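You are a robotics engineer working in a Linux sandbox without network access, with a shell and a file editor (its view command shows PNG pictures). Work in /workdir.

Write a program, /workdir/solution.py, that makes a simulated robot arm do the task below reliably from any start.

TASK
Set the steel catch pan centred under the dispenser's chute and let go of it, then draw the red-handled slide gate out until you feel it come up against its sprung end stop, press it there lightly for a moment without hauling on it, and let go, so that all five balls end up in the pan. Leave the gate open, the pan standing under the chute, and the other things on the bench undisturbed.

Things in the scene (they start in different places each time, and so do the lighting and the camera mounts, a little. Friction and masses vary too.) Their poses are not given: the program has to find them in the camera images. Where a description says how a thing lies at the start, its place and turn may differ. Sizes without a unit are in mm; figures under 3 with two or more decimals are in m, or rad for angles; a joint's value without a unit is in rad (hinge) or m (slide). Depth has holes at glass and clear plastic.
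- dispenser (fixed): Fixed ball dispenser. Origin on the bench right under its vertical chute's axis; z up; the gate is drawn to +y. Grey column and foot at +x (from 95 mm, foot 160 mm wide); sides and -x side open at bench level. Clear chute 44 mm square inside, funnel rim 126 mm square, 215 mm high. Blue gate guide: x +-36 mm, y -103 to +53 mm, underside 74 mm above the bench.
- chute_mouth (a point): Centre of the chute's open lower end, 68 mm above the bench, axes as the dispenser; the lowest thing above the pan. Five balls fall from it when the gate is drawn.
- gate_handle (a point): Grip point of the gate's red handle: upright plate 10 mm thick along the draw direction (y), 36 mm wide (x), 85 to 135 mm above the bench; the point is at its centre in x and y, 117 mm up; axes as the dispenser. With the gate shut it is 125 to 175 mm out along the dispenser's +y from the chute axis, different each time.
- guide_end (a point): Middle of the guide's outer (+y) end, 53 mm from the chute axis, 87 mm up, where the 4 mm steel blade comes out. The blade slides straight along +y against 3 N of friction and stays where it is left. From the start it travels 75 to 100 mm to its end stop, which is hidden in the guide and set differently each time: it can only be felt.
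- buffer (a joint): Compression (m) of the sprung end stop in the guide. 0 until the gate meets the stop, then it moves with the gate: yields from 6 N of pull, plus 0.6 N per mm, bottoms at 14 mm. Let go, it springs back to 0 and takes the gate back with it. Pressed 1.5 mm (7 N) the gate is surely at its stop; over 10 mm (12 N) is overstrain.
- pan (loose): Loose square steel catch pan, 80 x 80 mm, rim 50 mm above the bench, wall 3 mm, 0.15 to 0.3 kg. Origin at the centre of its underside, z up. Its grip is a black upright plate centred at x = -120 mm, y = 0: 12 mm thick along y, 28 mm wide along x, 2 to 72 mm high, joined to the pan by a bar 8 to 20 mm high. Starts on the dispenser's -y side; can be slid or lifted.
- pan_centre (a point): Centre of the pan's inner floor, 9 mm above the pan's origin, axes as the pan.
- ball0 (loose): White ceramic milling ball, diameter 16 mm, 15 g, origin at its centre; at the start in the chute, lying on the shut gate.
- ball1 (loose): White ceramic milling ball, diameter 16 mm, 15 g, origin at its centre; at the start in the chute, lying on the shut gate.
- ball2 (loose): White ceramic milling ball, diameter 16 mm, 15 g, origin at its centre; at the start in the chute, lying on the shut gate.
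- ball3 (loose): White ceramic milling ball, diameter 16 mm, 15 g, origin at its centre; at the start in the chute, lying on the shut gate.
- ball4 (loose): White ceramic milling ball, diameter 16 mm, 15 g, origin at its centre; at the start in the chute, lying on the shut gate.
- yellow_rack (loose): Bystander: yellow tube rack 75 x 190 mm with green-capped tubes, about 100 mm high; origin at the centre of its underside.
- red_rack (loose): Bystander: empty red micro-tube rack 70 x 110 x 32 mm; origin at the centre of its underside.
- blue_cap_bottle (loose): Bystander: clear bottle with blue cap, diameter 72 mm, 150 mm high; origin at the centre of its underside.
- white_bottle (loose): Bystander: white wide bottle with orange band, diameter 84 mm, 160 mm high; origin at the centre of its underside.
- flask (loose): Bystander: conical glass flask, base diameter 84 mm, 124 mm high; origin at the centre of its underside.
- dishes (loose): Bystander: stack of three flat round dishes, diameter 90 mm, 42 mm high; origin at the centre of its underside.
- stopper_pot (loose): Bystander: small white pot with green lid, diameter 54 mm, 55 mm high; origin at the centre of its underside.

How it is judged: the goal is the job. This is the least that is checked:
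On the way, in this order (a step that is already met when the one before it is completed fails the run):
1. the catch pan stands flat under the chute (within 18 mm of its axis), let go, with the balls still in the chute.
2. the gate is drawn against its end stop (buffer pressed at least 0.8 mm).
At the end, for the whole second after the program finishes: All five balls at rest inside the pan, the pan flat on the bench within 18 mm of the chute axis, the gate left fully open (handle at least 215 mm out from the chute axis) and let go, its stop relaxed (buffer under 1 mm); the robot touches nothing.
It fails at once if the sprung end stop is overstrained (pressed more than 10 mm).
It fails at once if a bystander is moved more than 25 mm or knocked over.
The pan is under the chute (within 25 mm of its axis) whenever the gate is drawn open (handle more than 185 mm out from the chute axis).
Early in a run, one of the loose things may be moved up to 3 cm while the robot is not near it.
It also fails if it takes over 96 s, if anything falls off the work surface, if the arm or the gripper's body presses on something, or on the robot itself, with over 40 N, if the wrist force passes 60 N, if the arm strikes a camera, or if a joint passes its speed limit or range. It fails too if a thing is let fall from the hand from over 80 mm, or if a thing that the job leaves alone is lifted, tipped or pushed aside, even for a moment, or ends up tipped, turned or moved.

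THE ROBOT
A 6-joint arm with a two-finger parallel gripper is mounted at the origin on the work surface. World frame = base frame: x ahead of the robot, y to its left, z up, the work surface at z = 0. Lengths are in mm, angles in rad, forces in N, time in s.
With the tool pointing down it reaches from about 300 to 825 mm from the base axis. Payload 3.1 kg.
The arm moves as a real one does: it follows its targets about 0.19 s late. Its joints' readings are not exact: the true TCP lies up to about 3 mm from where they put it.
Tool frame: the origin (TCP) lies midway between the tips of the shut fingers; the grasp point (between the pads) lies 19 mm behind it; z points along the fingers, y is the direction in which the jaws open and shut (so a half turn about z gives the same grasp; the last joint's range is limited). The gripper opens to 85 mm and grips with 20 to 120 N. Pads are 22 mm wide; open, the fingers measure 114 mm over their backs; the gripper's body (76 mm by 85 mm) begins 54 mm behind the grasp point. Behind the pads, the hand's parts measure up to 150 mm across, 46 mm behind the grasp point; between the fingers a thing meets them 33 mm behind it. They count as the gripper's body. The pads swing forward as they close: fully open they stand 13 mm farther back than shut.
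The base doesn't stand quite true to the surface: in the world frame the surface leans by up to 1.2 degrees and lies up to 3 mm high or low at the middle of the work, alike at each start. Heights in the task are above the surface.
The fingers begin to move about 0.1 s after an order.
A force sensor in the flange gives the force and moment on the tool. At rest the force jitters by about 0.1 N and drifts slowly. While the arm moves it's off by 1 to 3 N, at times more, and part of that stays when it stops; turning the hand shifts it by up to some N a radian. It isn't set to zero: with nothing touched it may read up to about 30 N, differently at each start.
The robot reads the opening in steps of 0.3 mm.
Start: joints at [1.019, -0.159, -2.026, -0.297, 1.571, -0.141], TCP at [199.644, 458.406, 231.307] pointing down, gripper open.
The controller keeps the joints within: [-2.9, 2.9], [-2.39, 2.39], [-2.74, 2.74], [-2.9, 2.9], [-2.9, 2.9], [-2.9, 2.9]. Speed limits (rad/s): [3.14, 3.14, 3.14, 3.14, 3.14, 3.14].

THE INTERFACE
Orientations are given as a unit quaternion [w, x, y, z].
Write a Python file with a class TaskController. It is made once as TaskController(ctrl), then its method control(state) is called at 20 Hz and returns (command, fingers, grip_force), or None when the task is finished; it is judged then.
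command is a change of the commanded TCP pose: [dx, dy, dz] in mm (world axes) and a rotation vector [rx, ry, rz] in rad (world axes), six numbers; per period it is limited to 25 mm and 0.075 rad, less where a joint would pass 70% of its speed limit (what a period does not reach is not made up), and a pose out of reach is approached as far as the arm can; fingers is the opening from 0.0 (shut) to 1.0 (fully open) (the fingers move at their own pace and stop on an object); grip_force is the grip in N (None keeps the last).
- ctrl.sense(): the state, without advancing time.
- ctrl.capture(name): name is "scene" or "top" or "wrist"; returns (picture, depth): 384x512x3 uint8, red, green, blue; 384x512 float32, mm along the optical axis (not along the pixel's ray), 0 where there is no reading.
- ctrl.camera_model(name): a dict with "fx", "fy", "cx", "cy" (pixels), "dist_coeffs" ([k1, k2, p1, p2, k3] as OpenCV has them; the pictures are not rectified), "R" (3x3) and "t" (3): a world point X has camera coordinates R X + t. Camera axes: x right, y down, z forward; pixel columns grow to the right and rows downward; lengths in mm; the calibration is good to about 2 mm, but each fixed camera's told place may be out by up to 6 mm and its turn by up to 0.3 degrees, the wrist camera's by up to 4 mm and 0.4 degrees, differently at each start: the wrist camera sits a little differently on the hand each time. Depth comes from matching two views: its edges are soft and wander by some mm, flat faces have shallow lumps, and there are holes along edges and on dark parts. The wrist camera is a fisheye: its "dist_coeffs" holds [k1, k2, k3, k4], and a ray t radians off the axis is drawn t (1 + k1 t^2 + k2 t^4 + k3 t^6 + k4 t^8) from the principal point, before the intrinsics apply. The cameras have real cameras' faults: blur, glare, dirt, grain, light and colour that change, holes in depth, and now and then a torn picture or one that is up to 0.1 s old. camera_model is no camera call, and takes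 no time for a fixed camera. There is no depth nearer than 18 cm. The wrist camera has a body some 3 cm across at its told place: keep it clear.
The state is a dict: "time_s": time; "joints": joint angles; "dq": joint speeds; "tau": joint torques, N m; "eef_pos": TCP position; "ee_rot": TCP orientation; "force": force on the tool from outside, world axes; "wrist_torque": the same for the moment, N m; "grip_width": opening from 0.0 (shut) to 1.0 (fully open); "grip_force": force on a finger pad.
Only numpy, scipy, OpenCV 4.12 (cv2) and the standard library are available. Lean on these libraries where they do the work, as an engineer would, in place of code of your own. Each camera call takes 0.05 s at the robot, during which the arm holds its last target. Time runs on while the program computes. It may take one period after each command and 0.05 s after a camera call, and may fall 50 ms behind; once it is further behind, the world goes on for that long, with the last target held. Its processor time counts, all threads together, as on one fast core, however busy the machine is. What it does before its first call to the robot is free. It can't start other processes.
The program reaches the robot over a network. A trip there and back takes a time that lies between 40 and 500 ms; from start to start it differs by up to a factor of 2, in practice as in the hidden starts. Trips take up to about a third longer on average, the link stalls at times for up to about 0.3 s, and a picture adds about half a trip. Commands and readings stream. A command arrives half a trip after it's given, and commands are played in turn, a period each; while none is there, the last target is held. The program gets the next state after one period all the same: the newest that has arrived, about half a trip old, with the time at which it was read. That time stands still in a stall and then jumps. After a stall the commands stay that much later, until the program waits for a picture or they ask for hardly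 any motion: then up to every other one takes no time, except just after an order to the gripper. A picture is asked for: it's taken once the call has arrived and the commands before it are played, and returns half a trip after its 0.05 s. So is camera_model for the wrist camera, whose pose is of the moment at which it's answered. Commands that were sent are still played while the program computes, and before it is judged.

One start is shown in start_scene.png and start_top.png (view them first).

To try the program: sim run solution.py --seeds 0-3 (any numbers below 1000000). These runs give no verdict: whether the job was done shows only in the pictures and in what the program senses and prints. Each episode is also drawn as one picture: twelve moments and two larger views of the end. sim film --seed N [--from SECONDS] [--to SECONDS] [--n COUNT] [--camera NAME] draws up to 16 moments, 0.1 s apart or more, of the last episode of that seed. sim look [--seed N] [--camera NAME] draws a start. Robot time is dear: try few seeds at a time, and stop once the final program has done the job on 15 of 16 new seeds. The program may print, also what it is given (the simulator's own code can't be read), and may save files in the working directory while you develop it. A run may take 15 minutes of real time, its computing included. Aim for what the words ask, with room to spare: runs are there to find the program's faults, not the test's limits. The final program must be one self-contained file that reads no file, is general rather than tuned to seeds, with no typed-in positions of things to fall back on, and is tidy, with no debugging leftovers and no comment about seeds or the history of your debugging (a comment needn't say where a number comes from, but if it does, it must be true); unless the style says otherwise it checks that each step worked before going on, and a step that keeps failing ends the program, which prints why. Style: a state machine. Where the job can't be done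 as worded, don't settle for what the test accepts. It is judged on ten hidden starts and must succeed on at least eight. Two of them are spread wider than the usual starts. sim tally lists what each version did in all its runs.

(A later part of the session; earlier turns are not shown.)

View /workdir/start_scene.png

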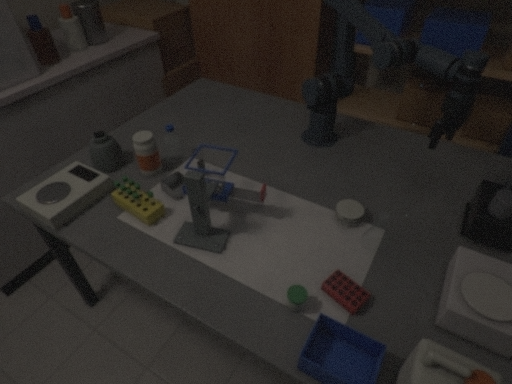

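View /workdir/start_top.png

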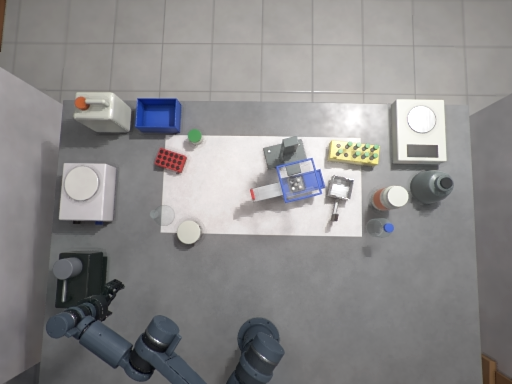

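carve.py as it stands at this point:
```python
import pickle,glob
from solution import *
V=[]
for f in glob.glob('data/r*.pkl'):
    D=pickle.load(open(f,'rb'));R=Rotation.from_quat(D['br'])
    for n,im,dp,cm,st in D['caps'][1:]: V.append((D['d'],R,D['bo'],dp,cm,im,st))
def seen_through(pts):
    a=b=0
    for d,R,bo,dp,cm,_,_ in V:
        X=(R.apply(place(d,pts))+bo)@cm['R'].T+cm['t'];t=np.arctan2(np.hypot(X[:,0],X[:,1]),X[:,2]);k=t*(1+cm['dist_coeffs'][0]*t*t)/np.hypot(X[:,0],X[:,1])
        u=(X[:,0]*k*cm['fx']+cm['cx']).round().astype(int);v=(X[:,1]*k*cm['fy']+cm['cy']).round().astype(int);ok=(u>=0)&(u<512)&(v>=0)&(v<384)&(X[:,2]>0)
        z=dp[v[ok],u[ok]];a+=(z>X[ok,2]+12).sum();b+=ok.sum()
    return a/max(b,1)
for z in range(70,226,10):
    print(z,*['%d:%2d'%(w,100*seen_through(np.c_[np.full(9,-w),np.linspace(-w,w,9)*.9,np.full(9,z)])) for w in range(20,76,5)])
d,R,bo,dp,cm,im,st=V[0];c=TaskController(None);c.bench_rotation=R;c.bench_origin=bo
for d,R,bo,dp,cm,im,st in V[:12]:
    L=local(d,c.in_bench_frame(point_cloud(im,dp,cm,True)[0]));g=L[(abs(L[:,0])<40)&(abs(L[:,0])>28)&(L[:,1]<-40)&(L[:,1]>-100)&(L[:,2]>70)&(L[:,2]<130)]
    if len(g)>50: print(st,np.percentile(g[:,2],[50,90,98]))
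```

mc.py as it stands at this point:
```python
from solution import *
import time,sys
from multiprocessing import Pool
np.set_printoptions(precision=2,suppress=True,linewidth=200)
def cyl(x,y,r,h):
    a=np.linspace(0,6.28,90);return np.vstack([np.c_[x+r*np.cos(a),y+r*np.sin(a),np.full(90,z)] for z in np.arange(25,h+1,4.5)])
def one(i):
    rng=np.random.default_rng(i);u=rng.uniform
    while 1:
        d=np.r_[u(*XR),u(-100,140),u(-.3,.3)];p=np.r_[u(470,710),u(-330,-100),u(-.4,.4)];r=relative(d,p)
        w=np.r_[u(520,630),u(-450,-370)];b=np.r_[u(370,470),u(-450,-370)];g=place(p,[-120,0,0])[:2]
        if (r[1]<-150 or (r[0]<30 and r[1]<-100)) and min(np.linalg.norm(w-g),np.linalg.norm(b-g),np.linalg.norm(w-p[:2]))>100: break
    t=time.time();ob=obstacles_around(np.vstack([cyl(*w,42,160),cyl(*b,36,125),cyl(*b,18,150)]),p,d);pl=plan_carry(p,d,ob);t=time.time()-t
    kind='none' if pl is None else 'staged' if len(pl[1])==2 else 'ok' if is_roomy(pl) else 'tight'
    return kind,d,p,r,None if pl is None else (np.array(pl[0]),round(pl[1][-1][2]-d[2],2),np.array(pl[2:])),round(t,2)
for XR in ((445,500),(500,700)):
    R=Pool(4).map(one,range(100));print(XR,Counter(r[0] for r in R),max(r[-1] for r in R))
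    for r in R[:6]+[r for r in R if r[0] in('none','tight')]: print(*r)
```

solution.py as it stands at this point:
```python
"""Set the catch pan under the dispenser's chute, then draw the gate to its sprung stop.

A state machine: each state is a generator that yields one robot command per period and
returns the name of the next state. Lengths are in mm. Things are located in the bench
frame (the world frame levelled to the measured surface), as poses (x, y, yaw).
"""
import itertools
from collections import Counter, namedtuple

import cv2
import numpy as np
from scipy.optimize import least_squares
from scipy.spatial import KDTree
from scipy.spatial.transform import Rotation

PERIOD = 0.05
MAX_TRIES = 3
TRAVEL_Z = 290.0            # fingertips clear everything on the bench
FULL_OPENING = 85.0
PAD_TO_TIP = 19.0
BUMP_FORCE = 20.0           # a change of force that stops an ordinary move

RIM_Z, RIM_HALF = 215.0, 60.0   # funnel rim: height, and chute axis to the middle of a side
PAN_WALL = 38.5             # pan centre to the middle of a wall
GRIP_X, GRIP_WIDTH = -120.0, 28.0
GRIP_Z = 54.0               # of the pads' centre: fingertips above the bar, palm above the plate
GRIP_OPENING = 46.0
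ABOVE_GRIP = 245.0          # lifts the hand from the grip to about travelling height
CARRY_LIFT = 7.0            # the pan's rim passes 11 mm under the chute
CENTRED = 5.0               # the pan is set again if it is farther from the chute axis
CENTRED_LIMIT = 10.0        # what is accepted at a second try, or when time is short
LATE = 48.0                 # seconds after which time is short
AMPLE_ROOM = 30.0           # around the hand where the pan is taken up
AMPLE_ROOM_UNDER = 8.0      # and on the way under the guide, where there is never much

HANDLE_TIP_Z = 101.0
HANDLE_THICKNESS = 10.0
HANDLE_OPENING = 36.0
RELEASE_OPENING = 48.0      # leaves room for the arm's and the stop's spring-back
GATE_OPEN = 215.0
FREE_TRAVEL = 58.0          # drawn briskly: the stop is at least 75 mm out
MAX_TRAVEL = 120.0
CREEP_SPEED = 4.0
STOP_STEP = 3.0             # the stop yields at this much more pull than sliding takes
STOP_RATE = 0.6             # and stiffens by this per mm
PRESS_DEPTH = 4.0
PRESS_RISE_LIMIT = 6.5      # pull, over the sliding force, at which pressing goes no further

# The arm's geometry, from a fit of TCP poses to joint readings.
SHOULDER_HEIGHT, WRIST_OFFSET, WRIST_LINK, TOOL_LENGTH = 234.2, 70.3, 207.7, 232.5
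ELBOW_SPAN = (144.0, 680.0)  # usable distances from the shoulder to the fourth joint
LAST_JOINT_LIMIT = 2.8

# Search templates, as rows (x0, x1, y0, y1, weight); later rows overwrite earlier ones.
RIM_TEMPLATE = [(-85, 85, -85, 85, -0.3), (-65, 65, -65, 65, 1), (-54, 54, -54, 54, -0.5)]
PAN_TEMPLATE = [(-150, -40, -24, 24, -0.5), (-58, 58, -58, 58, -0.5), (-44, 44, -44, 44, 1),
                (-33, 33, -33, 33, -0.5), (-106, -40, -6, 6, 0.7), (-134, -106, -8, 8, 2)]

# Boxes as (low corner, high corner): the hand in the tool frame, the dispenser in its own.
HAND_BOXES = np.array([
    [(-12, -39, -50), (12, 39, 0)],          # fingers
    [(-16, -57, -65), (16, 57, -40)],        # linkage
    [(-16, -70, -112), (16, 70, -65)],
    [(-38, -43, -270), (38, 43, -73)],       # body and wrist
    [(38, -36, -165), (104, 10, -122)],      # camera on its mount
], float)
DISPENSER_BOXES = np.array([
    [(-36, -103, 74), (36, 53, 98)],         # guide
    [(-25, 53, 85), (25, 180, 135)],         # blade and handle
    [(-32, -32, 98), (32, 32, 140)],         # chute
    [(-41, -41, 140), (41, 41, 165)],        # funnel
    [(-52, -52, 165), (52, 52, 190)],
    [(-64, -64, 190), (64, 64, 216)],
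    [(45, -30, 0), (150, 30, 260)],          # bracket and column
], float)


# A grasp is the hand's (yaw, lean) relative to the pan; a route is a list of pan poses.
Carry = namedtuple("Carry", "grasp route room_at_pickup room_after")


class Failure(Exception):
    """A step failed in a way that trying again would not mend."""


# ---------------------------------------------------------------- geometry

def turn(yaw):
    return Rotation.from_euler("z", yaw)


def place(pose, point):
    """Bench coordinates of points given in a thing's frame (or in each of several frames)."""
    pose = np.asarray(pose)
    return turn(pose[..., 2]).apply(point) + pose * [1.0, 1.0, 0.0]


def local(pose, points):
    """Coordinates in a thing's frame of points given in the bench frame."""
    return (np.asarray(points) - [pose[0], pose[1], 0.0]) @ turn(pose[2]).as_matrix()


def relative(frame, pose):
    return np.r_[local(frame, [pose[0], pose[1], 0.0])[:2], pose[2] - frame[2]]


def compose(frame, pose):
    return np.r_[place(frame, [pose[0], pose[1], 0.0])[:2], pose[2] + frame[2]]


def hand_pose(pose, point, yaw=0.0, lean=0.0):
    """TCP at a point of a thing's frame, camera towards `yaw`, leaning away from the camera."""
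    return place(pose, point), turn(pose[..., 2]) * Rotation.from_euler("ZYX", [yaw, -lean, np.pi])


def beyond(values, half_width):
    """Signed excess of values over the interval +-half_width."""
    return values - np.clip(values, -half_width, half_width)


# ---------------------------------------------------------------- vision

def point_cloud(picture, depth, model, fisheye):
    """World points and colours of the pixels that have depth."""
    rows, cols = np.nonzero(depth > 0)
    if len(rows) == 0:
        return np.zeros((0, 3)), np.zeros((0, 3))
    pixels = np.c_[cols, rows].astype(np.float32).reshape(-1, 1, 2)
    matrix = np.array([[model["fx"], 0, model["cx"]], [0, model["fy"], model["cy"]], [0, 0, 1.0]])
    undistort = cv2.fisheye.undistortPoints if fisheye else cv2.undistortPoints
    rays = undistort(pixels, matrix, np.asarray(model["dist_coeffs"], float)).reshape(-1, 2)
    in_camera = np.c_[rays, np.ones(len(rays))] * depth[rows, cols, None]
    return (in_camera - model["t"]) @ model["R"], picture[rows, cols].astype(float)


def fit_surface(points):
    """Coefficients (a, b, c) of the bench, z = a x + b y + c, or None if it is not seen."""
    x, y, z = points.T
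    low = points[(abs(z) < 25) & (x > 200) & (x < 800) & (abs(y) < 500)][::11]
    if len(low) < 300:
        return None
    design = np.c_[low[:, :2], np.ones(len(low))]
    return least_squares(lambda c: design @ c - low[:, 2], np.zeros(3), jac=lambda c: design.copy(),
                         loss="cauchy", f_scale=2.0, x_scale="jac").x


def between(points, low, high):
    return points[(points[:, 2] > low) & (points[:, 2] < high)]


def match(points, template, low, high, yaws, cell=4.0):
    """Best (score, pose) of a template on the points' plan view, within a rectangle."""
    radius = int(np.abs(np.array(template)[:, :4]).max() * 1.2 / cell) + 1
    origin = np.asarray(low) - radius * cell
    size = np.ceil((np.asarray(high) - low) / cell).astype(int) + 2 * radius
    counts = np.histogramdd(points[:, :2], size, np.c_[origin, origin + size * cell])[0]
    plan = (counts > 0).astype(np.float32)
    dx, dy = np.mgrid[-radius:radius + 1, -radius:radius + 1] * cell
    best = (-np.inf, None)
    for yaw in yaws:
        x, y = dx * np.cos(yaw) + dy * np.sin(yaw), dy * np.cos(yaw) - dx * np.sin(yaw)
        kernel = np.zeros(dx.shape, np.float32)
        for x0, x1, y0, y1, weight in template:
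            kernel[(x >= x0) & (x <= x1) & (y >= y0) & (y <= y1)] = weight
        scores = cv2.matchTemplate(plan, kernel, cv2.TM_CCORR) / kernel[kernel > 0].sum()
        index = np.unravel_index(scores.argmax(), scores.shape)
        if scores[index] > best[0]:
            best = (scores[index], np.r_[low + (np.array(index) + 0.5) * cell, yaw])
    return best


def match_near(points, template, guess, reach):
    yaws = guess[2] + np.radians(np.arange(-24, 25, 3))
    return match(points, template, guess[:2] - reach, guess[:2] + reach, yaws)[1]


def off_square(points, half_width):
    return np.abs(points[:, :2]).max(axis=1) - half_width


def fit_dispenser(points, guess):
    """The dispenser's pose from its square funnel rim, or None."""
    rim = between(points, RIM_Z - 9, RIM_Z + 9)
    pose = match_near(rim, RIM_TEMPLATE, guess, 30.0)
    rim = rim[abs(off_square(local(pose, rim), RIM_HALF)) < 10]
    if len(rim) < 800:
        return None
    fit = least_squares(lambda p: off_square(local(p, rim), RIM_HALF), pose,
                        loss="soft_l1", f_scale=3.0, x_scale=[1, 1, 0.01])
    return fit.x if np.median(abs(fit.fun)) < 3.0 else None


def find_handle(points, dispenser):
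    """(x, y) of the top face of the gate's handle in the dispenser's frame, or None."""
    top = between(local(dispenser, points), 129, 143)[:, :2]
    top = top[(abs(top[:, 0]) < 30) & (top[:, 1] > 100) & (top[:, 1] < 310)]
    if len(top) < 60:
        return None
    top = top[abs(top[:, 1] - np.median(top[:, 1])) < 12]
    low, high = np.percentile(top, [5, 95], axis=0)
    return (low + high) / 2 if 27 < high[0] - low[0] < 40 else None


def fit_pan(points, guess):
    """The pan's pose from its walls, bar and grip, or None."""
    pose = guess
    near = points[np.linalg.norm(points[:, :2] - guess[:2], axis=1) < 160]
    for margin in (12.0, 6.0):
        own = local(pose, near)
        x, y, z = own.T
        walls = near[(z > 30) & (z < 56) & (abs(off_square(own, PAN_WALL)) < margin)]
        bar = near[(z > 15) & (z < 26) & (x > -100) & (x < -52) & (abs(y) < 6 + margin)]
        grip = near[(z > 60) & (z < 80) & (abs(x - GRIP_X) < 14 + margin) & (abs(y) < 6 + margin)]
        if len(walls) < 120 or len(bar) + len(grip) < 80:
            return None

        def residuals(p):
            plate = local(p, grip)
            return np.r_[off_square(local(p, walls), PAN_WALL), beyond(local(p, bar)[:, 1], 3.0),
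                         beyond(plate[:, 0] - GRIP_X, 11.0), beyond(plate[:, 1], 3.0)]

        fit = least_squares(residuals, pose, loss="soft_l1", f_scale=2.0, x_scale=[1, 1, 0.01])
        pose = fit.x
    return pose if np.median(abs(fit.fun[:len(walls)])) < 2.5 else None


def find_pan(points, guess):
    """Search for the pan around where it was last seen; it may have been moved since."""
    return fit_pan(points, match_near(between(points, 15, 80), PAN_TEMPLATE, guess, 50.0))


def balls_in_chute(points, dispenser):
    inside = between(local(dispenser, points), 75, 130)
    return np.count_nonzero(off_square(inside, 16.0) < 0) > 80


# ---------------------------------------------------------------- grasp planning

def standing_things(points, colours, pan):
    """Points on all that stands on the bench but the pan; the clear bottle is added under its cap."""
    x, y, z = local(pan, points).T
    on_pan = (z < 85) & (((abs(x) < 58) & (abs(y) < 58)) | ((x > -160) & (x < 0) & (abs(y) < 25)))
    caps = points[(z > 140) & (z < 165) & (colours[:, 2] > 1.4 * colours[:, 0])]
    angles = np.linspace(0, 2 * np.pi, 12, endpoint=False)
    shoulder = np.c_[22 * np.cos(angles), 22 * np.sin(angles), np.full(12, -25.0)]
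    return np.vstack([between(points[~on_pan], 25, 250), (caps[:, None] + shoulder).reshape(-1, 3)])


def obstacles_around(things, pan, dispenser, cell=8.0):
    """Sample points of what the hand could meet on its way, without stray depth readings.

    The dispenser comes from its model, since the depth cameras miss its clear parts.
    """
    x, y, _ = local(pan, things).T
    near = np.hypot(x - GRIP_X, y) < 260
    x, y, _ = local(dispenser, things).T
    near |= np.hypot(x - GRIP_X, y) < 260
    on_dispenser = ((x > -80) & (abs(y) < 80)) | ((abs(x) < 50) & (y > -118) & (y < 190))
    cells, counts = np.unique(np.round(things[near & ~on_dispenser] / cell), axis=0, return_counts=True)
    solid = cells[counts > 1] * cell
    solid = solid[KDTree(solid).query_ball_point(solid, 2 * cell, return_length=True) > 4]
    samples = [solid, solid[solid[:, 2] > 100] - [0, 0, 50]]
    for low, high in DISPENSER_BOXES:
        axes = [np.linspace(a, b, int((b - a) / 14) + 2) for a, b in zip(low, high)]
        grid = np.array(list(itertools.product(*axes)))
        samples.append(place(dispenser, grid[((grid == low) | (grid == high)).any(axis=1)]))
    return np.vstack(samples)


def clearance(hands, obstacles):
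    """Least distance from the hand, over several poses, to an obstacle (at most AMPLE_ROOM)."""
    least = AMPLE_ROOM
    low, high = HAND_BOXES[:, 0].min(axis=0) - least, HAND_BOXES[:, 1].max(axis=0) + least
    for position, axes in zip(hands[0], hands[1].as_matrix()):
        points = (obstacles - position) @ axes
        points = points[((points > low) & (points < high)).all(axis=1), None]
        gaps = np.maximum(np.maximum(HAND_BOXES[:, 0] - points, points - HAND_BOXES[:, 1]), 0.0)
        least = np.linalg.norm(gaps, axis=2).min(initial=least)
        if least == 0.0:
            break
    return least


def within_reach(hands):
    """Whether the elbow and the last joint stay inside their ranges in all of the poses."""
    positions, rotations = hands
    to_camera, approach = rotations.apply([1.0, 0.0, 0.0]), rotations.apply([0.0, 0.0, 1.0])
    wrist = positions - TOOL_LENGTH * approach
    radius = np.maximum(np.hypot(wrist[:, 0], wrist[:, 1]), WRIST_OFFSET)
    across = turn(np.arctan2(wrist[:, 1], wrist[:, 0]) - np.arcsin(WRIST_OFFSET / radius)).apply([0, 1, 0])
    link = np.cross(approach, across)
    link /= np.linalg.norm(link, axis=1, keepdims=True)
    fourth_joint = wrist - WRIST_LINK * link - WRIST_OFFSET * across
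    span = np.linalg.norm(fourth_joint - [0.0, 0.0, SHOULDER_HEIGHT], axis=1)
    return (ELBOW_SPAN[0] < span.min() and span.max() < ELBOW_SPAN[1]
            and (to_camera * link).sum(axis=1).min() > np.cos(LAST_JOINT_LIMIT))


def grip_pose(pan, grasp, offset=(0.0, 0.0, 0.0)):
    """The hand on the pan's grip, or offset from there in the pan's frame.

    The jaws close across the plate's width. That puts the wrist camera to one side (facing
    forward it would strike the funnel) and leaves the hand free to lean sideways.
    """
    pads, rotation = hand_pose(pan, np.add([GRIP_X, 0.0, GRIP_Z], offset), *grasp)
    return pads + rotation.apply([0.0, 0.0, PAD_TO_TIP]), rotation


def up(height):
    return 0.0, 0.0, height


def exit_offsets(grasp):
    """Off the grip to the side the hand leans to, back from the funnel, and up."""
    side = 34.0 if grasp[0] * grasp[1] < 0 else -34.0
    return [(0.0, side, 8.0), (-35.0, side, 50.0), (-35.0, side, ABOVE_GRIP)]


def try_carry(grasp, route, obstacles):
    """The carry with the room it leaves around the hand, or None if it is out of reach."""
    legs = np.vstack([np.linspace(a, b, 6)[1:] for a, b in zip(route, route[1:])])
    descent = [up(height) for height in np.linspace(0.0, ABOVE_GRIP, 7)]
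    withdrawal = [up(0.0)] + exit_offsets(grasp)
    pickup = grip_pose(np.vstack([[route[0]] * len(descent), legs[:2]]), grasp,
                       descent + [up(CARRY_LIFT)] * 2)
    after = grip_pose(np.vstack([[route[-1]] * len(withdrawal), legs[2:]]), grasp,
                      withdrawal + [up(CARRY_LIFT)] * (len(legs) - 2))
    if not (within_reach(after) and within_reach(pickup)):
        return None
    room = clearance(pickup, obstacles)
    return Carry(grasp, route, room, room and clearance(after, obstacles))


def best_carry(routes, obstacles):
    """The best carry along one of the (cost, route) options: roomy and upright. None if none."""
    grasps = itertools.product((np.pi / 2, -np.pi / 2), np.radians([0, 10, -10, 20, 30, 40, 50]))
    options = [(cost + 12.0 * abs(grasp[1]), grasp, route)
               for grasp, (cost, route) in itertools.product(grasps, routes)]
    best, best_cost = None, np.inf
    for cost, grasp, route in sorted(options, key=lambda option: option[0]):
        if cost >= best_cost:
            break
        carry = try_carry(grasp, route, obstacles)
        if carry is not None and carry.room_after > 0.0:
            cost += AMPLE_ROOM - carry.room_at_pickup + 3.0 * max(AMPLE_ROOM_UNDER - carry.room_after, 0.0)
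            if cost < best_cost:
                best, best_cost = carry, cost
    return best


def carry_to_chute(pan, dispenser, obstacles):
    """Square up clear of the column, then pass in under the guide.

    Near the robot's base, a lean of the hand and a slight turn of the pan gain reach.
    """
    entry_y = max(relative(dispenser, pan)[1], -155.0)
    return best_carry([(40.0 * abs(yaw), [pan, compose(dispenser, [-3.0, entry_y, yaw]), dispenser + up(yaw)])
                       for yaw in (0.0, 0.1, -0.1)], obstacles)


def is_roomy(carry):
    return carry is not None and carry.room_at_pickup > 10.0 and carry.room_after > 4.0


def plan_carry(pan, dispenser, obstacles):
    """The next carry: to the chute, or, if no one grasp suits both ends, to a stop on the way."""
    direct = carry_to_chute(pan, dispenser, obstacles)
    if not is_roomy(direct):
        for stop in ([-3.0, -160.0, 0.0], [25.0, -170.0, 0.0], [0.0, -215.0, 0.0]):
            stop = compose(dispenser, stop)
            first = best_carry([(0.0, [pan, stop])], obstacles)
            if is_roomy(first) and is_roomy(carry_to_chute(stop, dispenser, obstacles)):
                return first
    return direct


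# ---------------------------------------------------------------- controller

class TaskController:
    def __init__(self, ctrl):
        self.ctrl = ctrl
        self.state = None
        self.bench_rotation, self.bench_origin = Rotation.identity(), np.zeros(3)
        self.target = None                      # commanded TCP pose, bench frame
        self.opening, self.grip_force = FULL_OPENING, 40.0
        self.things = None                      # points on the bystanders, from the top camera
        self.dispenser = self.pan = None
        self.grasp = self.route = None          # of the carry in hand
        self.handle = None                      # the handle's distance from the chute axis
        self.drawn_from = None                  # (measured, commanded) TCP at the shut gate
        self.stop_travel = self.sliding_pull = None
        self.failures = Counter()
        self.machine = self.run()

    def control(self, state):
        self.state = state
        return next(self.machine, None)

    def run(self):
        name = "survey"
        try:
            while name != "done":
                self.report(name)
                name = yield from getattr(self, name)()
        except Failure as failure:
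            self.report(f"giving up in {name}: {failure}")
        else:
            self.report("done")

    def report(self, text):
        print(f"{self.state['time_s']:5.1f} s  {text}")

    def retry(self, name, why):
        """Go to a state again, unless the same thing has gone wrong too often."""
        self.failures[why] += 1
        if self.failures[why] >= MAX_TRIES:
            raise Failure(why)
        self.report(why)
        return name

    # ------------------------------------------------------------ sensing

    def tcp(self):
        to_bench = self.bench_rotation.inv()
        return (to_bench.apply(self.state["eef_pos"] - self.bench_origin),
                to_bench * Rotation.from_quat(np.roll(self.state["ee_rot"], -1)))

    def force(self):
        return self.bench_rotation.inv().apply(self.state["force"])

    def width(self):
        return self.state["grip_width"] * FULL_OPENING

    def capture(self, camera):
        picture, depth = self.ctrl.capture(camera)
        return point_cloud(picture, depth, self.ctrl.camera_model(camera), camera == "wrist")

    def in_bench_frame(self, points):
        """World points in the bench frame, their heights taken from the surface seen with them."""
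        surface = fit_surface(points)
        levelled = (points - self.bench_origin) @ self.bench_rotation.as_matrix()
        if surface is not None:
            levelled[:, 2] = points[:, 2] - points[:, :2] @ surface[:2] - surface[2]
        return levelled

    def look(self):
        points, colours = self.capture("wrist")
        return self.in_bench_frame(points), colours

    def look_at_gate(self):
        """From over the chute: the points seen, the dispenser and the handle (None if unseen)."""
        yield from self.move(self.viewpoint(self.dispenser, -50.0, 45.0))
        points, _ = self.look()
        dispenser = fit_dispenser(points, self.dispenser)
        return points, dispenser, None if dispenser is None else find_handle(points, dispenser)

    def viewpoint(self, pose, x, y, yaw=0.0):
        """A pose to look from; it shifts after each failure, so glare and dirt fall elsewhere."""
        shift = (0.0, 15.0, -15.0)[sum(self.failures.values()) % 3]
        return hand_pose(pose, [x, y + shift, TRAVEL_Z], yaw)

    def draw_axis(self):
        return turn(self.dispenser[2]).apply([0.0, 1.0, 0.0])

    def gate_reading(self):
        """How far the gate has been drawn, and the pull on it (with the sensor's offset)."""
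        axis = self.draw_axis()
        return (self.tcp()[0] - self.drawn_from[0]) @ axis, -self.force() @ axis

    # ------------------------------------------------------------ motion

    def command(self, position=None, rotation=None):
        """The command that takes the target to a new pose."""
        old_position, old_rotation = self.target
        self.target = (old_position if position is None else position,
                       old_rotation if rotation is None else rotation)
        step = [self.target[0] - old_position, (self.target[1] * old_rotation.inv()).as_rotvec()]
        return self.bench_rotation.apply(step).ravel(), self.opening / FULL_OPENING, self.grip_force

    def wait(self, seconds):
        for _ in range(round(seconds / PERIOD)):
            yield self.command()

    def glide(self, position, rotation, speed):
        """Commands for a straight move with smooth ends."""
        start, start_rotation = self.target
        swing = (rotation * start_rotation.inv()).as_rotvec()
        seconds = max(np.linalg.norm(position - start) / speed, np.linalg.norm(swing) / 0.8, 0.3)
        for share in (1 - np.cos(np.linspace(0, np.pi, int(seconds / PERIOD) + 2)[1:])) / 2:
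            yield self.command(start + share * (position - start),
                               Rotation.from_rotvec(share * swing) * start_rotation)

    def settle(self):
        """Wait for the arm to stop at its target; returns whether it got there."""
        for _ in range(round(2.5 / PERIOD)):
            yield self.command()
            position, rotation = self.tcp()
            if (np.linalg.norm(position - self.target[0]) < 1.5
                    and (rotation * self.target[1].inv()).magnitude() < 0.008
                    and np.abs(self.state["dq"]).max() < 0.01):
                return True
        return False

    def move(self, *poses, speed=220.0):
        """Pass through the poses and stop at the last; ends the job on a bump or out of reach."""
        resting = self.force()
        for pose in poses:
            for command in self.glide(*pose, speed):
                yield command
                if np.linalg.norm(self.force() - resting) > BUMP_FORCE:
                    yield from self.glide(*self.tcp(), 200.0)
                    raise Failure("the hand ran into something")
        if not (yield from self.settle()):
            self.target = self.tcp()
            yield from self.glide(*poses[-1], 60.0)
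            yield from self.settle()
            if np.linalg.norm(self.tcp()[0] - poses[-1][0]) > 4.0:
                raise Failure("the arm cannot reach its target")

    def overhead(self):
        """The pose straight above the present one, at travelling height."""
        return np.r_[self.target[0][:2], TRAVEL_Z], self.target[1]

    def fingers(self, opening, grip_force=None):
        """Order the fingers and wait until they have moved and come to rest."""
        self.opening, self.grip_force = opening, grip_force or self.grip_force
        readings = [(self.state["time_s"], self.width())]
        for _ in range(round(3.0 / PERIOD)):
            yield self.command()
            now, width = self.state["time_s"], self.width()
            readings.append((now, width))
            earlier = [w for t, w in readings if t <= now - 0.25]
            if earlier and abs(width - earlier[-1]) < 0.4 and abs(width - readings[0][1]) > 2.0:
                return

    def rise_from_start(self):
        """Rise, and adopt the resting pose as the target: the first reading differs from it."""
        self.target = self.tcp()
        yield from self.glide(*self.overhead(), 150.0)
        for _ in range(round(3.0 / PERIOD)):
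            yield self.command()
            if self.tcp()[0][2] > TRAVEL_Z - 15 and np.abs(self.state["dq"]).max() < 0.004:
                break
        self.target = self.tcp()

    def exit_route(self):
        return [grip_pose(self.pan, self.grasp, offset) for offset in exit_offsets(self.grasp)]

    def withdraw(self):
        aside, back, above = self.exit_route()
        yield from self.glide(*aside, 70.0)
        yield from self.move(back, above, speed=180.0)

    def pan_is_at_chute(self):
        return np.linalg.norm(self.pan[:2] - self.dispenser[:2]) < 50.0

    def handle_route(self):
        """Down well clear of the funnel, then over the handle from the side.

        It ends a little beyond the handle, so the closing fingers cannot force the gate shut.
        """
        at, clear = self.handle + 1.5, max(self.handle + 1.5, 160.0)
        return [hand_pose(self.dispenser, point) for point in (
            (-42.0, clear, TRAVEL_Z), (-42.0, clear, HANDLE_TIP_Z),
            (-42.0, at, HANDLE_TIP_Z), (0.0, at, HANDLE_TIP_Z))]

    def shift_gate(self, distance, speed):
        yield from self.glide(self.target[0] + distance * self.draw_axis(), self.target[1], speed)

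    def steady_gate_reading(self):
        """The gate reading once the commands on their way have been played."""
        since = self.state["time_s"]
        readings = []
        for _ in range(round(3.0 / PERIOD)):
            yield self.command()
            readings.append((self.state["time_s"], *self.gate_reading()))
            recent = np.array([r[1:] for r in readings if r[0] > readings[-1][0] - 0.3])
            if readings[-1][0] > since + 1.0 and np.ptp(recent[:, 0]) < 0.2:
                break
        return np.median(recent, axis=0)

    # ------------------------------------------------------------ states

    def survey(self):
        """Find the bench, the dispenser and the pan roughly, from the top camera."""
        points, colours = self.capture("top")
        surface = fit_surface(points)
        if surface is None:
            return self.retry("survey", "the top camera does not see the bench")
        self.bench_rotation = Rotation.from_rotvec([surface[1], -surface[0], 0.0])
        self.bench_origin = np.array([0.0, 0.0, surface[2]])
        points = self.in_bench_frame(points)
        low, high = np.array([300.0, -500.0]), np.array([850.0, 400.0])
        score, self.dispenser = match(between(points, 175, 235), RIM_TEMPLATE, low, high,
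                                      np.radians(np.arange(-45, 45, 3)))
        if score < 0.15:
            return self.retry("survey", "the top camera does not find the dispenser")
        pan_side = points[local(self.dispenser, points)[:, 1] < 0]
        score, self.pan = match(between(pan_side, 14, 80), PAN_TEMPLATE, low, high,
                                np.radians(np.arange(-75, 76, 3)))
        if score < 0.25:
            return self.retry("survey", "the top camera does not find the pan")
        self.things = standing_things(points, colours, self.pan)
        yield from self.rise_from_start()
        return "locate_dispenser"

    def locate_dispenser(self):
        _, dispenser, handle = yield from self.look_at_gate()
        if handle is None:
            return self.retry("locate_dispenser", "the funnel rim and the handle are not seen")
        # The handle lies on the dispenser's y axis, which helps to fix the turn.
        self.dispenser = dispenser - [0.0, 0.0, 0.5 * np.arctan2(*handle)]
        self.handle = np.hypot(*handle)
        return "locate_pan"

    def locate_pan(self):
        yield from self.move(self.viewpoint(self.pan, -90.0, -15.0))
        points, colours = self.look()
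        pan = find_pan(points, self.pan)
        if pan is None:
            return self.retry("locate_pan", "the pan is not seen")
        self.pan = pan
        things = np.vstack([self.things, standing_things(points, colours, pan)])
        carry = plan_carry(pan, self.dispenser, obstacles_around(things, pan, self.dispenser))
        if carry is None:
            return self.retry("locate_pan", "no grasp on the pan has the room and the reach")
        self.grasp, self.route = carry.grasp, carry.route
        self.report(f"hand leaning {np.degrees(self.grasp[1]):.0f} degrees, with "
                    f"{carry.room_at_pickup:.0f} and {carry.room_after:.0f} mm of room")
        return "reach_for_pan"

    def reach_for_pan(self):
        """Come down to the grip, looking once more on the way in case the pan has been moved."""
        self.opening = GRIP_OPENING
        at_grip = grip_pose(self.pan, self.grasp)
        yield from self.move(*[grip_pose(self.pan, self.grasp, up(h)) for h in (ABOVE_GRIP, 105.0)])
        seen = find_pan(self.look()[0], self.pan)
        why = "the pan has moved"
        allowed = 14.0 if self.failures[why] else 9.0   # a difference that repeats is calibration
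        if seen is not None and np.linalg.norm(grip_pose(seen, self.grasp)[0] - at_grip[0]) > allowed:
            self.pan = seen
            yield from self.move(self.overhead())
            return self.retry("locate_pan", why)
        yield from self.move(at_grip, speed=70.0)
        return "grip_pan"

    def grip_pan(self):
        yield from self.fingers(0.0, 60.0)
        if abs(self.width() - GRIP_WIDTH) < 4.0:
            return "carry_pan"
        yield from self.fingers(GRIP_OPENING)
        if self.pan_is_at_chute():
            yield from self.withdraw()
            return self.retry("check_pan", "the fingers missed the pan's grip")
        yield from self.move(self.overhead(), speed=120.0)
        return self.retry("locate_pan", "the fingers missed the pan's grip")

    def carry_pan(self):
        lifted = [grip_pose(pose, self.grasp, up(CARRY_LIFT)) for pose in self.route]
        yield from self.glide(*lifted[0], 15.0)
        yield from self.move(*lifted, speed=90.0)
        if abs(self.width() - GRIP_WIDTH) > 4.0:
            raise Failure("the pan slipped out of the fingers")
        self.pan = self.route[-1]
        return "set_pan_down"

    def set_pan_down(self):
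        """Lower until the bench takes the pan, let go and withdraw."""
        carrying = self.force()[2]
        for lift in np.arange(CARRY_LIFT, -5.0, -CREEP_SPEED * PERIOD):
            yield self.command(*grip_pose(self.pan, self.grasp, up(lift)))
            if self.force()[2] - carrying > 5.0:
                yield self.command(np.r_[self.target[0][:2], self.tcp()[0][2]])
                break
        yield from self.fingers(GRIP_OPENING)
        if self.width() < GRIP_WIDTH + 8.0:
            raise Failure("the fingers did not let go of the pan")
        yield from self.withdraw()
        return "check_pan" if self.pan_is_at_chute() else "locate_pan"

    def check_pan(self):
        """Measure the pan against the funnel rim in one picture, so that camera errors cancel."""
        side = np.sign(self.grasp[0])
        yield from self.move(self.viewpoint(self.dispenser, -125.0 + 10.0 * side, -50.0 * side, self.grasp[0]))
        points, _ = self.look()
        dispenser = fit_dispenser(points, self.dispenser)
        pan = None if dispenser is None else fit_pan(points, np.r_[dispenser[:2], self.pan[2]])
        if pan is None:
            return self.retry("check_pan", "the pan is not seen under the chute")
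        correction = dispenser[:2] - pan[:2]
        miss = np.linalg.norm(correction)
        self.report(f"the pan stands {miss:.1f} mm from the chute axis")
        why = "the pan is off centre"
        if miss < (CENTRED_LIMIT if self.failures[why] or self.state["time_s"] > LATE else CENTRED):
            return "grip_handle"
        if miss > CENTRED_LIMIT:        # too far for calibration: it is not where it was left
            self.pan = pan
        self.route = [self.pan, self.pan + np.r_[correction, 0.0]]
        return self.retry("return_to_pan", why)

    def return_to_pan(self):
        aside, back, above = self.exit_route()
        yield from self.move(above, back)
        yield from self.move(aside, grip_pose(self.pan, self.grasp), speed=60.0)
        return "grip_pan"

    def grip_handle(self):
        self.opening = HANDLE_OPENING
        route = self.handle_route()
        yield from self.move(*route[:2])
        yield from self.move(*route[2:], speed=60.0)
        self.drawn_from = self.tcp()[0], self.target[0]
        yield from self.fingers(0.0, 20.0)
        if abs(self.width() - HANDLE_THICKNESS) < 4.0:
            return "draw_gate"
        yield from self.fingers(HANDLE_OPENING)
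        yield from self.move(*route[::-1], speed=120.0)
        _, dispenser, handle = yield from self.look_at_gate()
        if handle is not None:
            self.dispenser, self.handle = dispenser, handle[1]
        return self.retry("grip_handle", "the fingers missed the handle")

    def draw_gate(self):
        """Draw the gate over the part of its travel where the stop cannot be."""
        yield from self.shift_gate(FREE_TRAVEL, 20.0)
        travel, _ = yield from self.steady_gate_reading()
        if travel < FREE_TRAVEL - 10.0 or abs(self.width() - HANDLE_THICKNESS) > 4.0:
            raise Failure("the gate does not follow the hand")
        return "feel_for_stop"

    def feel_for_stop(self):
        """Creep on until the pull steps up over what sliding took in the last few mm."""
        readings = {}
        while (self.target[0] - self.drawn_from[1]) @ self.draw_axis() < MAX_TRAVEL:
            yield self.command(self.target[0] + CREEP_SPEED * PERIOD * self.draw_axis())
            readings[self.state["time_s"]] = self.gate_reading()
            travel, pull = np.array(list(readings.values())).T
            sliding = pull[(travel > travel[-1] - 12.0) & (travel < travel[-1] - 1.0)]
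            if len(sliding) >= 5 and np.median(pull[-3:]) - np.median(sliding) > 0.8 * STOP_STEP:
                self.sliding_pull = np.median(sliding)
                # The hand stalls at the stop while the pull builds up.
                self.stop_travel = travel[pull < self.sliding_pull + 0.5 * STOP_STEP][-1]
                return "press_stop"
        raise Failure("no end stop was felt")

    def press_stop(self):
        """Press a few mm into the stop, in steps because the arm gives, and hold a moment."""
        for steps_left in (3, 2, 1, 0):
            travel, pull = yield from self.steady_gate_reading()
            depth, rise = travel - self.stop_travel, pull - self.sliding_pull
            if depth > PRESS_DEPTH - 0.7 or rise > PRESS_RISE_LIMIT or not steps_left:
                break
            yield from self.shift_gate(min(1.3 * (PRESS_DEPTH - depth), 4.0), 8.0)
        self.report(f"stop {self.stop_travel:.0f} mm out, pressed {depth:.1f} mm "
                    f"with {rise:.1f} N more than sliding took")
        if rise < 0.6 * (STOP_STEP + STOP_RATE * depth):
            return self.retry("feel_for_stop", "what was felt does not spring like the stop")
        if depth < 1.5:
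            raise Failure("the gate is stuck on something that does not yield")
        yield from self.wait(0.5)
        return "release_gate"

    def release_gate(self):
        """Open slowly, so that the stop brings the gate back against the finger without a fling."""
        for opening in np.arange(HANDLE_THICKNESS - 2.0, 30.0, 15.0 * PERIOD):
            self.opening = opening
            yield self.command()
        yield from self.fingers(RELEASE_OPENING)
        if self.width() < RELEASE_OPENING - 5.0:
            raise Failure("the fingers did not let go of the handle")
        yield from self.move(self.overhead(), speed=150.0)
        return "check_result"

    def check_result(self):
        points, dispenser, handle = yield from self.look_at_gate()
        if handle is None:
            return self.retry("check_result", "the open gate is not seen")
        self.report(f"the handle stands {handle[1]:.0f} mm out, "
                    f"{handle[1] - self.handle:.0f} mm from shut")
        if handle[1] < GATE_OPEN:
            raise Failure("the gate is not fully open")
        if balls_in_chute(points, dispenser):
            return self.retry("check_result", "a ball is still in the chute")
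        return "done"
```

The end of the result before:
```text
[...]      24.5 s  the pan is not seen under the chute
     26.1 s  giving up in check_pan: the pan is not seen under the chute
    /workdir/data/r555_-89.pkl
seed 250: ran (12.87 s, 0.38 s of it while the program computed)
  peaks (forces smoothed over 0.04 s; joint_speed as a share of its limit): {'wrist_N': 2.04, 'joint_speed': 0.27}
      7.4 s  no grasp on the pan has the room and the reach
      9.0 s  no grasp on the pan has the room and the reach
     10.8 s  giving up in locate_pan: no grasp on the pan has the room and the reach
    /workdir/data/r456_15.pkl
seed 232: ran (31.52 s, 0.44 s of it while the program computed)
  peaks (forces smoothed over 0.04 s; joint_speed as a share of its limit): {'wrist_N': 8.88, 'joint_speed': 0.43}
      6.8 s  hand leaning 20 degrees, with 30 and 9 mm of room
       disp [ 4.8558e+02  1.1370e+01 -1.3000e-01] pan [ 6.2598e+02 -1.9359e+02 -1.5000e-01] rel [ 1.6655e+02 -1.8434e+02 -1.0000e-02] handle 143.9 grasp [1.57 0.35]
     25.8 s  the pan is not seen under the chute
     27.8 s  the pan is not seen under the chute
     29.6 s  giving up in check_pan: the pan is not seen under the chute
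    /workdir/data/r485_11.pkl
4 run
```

```bash
cd /workdir; cat > off6.py <<'E'
import pickle,sys
from solution import *
np.set_printoptions(precision=2,suppress=True,linewidth=200)
o=[]
for f in ('data/r555_-89.pkl','data/r485_11.pkl'):
  D=pickle.load(open(f,'rb'));c=TaskController(None);c.bench_rotation=Rotation.from_quat(D['br']);c.bench_origin=D['bo'];row=[]
  for n,im,dp,cm,st in [D['caps'][2],D['caps'][4]]:
    P,C=point_cloud(im,dp,cm,True);P=c.in_bench_frame(P);print(st,fit_dispenser(P,D['d']),fit_pan(P,D['d']))
    z=np.zeros(dp.shape);z[dp>0]=P[:,2];zc=cv2.applyColorMap(np.clip(z*1.1+10,0,255).astype(np.uint8),cv2.COLORMAP_TURBO);zc[dp==0]=0;row+=[im[...,::-1],zc]
  o.append(np.hstack(row))
cv2.imwrite('pics/a.png',np.vstack(o))
print(pickle.load(open('data/r456_15.pkl','rb'))['d'])
E
python3 off6.py
```

View /workdir/pics/a.png

```text
locate_pan [554.94 -90.7    0.08] None
check_pan [555.55 -86.33   0.08] None
locate_pan [484.43   8.05  -0.14] None
check_pan [486.94  14.27  -0.13] None
[456.9   15.57  -0.16]
```

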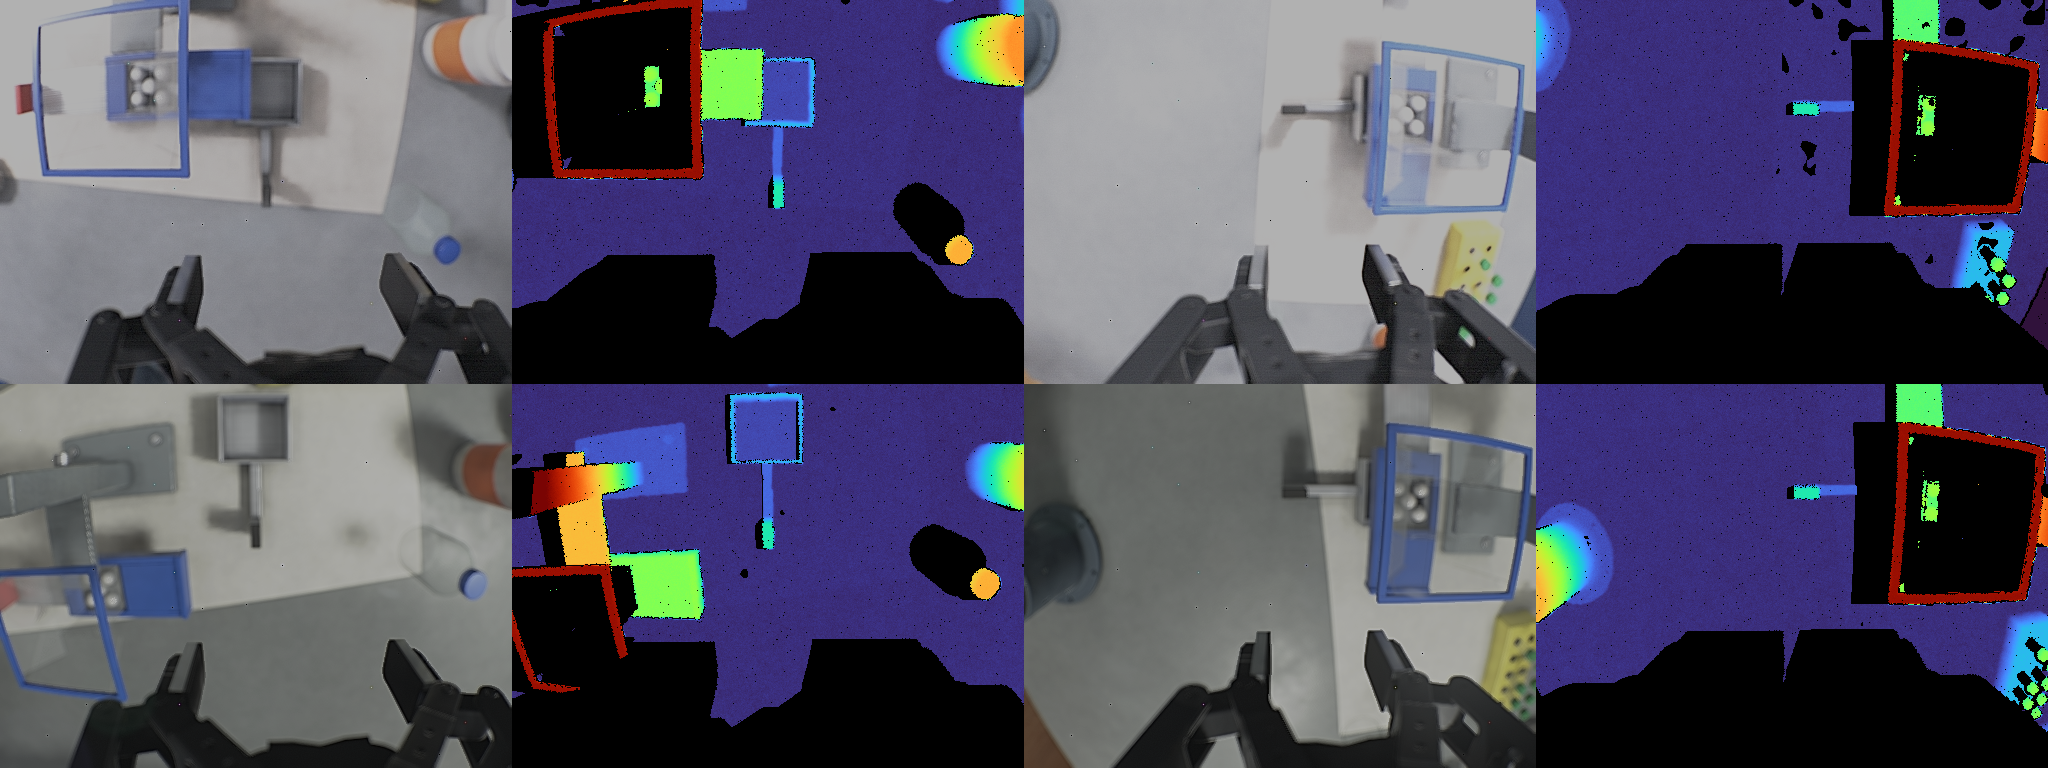

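```bash
cd /workdir; cat > off7.py <<'E'
import pickle,sys,solution
from solution import *
np.set_printoptions(precision=2,suppress=True,linewidth=200)
for f in ('data/r456_15.pkl',):
  D=pickle.load(open(f,'rb'));c=TaskController(None);c.bench_rotation=Rotation.from_quat(D['br']);c.bench_origin=D['bo'];d=D['d']
  n,im,dp,cm,_=D['caps'][0];P,C=point_cloud(im,dp,cm,False);P=c.in_bench_frame(P)
  s,p=match(between(P,14,80),PAN_TEMPLATE,np.array([300.,-500]),np.array([850.,400]),np.radians(np.arange(-75,76,3)));T=standing_things(P,C,p)
  n,im,dp,cm,_=D['caps'][2];P,C=point_cloud(im,dp,cm,True);P=c.in_bench_frame(P);p=find_pan(P,p);print(p,relative(d,p))
for d in (d,np.array([463.2,93.8,-.12]),np.array([450,110,-.25]),np.array([450,30,-.3])):
  print(d);ob=obstacles_around(np.zeros((0,3)),p,d)
  for side,lean in [(1,30),(1,40),(1,50),(1,60),(-1,20),(-1,40),(-1,50),(-1,60)]:
    g=(side*np.pi/2,np.radians(lean));out=''
    for yaw in (-.2,-.1,0,.1,.2):
      H=[grip_pose(compose(d,[-3,y,yaw])[None],g,[up(7)]) for y in (-215,-160,-120,-80,-40,0)]+[grip_pose((d+up(yaw))[None],g,[o]) for o in exit_offsets(g)]
      out+='  '+''.join('.' if within_reach(h) else 'X' for h in H)+' %2.0f/%2.0f'%(min(clearance(h,ob) for h in H[:6]),min(clearance(h,ob) for h in H[6:]))
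    print('%2d %d'%(side,lean),out)
E
python3 off7.py
```

```text
[ 571.45 -326.53    0.09] [ 167.77 -319.4     0.25]
[456.9   15.57  -0.16]
 1 30   ..XXXXXX. 16/18  ...XXXXX. 15/18  ....XXXX. 12/13  .....X...  8/ 6  .........  5/ 0
 1 40   ...XXXXX. 20/25  ....XXXX. 16/20  .....X... 12/14  ......... 10/ 5  .........  6/ 0
 1 50   ...XXXXX. 22/25  .....XX.. 20/21  ......... 17/14  ......... 10/ 4  .........  2/ 0
 1 60   ....XXXX. 22/26  ......... 20/21  ......... 17/14  X........  8/ 4  XX.......  0/ 0
-1 20   XXX......  0/ 2  XXXX.....  6/ 7  XXXXX.... 12/10  XXXXXX... 11/12  XXXXXXXX. 12/12
-1 40   X........  0/ 4  XX.......  0/12  XXX...... 12/15  XXXX..... 16/20  XXXXX.... 19/23
-1 50   .........  0/ 2  X........  0/13  XXX...... 15/16  XXXX..... 19/20  .XXXX.... 21/26
-1 60   .........  0/ 1  X........  0/13  XX....... 16/19  .XX...... 20/22  ..XX..... 23/26
[463.2   93.8   -0.12]
 1 30   .XXXXXXX. 16/18  .XXXXXXX. 15/18  ..XXXXXX. 12/13  ....XXXX.  8/ 6  .........  5/ 0
 1 40   .XXXXXXX. 20/25  ..XXXXXX. 16/20  ...XXXXX. 12/14  .....X... 10/ 5  .........  6/ 0
 1 50   ..XXXXXX. 22/25  ...XXXXX. 20/21  ....XXXX. 17/14  ......... 10/ 4  .........  2/ 0
 1 60   ...XXXXX. 22/26  ....XXXX. 20/21  .....X... 17/14  .........  8/ 4  X........  0/ 0
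-1 20   X........  0/ 2  XX.......  6/ 7  XXX...... 12/10  XXXX..... 11/12  XXXXX.... 12/12
-1 40   .........  0/ 4  X........  0/12  XX....... 12/15  XXX...... 16/20  XXXX..... 19/23
-1 50   .........  0/ 2  .........  0/13  X........ 15/16  XX....... 19/20  XXX...... 21/26
-1 60   .........  0/ 1  .........  0/13  X........ 16/19  XX....... 20/22  .XX...... 23/26
[450.   110.    -0.25]
 1 30   XXXXXXXX. 16/18  XXXXXXXX. 15/18  XXXXXXXX. 12/13  XXXXXXXX.  8/ 6  .XXXXXXX.  5/ 0
 1 40   XXXXXXXX. 20/25  XXXXXXXX. 16/20  .XXXXXXX. 12/14  .XXXXXXX. 10/ 5  ...XXXXX.  6/ 0
 1 50   XXXXXXXX. 22/25  .XXXXXXX. 20/21  ..XXXXXX. 17/14  ...XXXXX. 10/ 4  ....XX...  2/ 0
 1 60   .XXXXXXX. 22/26  ..XXXXXX. 20/21  ...XXXXX. 17/14  ....XXXX.  8/ 4  .........  0/ 0
-1 20   XX.......  0/ 2  XX.......  6/ 7  XXX...... 12/10  XXXX..... 11/12  XXXX..... 12/12
-1 40   .........  0/ 4  X........  0/12  X........ 12/15  XX....... 16/20  XXX...... 19/23
-1 50   .........  0/ 2  .........  0/13  X........ 15/16  X........ 19/20  XX....... 21/26
-1 60   .....XXXX  0/ 1  .......XX  0/13  ......... 16/19  X........ 20/22  XX....... 23/26
[450.   30.   -0.3]
 1 30   XXXXXXXX. 16/18  XXXXXXXX. 15/18  .XXXXXXX. 12/13  ..XXXXXX.  8/ 6  ...XXXXX.  5/ 0
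 1 40   XXXXXXXX. 20/25  .XXXXXXX. 16/20  ..XXXXXX. 12/14  ...XXXXX. 10/ 5  .....X...  6/ 0
 1 50   .XXXXXXX. 22/25  ..XXXXXX. 20/21  ...XXXXX. 17/14  .....X... 10/ 4  .........  2/ 0
 1 60   ..XXXXXX. 22/26  ...XXXXX. 20/21  ....XXX.. 17/14  .........  8/ 4  X........  0/ 0
-1 20   XXX......  0/ 2  XXX......  6/ 7  XXXX..... 12/10  XXXXX.... 11/12  XXXXX.... 12/12
-1 40   X........  0/ 4  X........  0/12  XX....... 12/15  XXX...... 16/20  XXXX..... 19/23
-1 50   .........  0/ 2  X........  0/13  XX....... 15/16  XXX...... 19/20  XXXX..... 21/26
-1 60   .......XX  0/ 1  .........  0/13  X........ 16/19  XX....... 20/22  XXX...... 23/26
```

```bash
cd /workdir; python3 - <<'E'
s=open('solution.py').read()
def rep(a,b):
    global s
    assert s.count(a)==1,a
    s=s.replace(a,b)
def span(a,b,new):
    global s
    i=s.index(a); j=s.index(b,i)
    s=s[:i]+new+s[j:]
rep('''def fit_pan(points, guess):
    """The pan's pose from its walls, bar and grip, or None."""''','''def fit_pan(points, guess, walls_hidden=False):
    """The pan's pose from its walls, bar and grip, or None."""''')
rep('''        if len(walls) < 120 or len(bar) + len(grip) < 80:
            return None
''','''        if walls_hidden and min(len(bar), len(grip)) < 60:
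            return None
        if not walls_hidden and (len(walls) < 120 or len(bar) + len(grip) < 80):
            return None
''')
rep('''    return pose if np.median(abs(fit.fun[:len(walls)])) < 2.5 else None''','''    return pose if np.percentile(abs(fit.fun), 75) < 3.0 else None''')
rep("fit_pan(points, np.r_[dispenser[:2], self.pan[2]])","fit_pan(points, self.pan, walls_hidden=True)")
rep("20, 30, 40, 50]","20, 30, 40, 50, 60]")
rep("(144.0, 680.0)","(143.0, 680.0)")
rep("LATE = 48.0","LATE = 40.0")
rep("carry.room_after > 4.0","carry.room_after > 3.5")
span('def plan_carry','# ---------------------------------------------------------------- controller','''def plan_carries(pan, dispenser, obstacles):
    """One carry to the chute or, if no one grasp suits both ends, two with a stop between."""
    direct = carry_to_chute(pan, dispenser, obstacles)
    if not is_roomy(direct):
        for x, y in ((50.0, -175.0), (0.0, -160.0), (90.0, -200.0), (0.0, -220.0)):
            stop = compose(dispenser, [x, y, 0.0])
            second = carry_to_chute(stop, dispenser, obstacles)
            if is_roomy(second):
                first = best_carry([(0.0, [pan, stop])], obstacles)
                if is_roomy(first):
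                    return [first, second]
    return [direct] if direct else []


''')
span('''        things = np.vstack([self.things''','''        self.report(f"hand leaning''','''        if not self.pan_was_carried:
            things = np.vstack([self.things, standing_things(points, colours, pan)])
            self.carries = plan_carries(pan, self.dispenser, obstacles_around(things, pan, self.dispenser))
        if not self.carries:
            return self.retry("locate_pan", "no grasp on the pan has the room and the reach")
        carry = self.carries[0]
        self.grasp, self.route = carry.grasp, [pan] + carry.route[1:]
''')
rep('''        self.pan = self.route[-1]
''','''        self.pan, self.carries, self.pan_was_carried = self.route[-1], self.carries[1:], True
''')
rep('''return "check_pan" if self.pan_is_at_chute() else "locate_pan"''','''return "locate_pan" if self.carries else "check_pan"''')
rep('''        self.grasp = self.route = None ''','''        self.carries, self.pan_was_carried = [], False
        self.grasp = self.route = None ''')
rep("            self.pan = seen\n","")
rep("self.viewpoint(self.pan, -90.0, -15.0)","self.viewpoint(self.pan, -78.0, -15.0)")
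rep("-125.0 + 10.0 * side, -50.0 * side","-120.0 + 15.0 * side, -55.0 * side")
open('solution.py','w').write(s)
E
sed -i 's/pl=plan_carry(p,d,ob)/pl=(plan_carries(p,d,ob)+[None])[0]/; s/R\[:6\]/R[:0]/' mc.py; OMP_NUM_THREADS=1 python3 mc.py
cat > off8.py <<'E'
import pickle,glob
from solution import *
np.set_printoptions(precision=3,suppress=True,linewidth=200)
for f in sorted(glob.glob('data/r*.pkl')):
    D=pickle.load(open(f,'rb'));c=TaskController(None);c.bench_rotation=Rotation.from_quat(D['br']);c.bench_origin=D['bo']
    for n,im,dp,cm,st in D['caps'][1:]:
        if st=='check_pan':
            P=c.in_bench_frame(point_cloud(im,dp,cm,True)[0]);d=fit_dispenser(P,D['d']);a=fit_pan(P,D['d']);b=fit_pan(P[local(d,P)[:,0]<-62],D['d'],True)
            print(f,*[None if q is None else relative(d,q) for q in (a,b)])
E
python3 off8.py
```

```text
(445, 500) Counter({'ok': 90, 'staged': 9, 'tight': 1}) 0.14
tight [455.41 -86.39  -0.11] [ 536.81 -258.19   -0.4 ] [  98.96 -162.32   -0.29] (array([-1.57, -0.17]), np.float64(0.0), array([3.96, 9.  ])) 0.14
(500, 700) Counter({'ok': 100}) 0.1
data/r485_11.pkl None [ 3.866  0.028 -0.011]
data/r485_11.pkl None [ 4.162 -0.589 -0.019]
data/r485_11.pkl None [3.617 2.316 0.011]
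data/r555_-89.pkl None [ 3.91  -1.524 -0.017]
data/r555_-89.pkl None [ 3.63  -1.769 -0.024]
data/r555_-89.pkl None [ 3.987  0.064 -0.004]
data/r577_-70.pkl [ 0.338 -0.073 -0.012] [ 0.964 -1.296 -0.024]
data/r584_94.pkl [ 0.69   0.292 -0.004] [ 1.413  0.164 -0.006]
data/r603_78.pkl [ 3.289 -0.649 -0.011] [ 3.986 -0.575 -0.01 ]
data/r604_-10.pkl [-0.272 -0.009 -0.014] [ 0.288  1.28  -0.003]
data/r617_-42.pkl [ 2.586 -0.339  0.001] [ 3.522 -0.531 -0.002]
data/r618_58.pkl [ 1.55   0.014 -0.004] [ 2.586 -1.595 -0.02 ]
data/r621_-96.pkl [ 2.738  0.004 -0.005] [ 3.433 -0.332 -0.009]
data/r641_2.pkl [ 4.712  0.035 -0.004] [ 5.746 -1.158 -0.014]
data/r687_-50.pkl [ 6.511  0.408 -0.006] [ 7.09  -2.268 -0.032]
data/r687_-50.pkl [-1.192  0.315 -0.003] [-0.45  -0.655 -0.013]
data/r690_129.pkl [ 0.974 -1.912 -0.016] [ 1.951 -2.935 -0.025]
```

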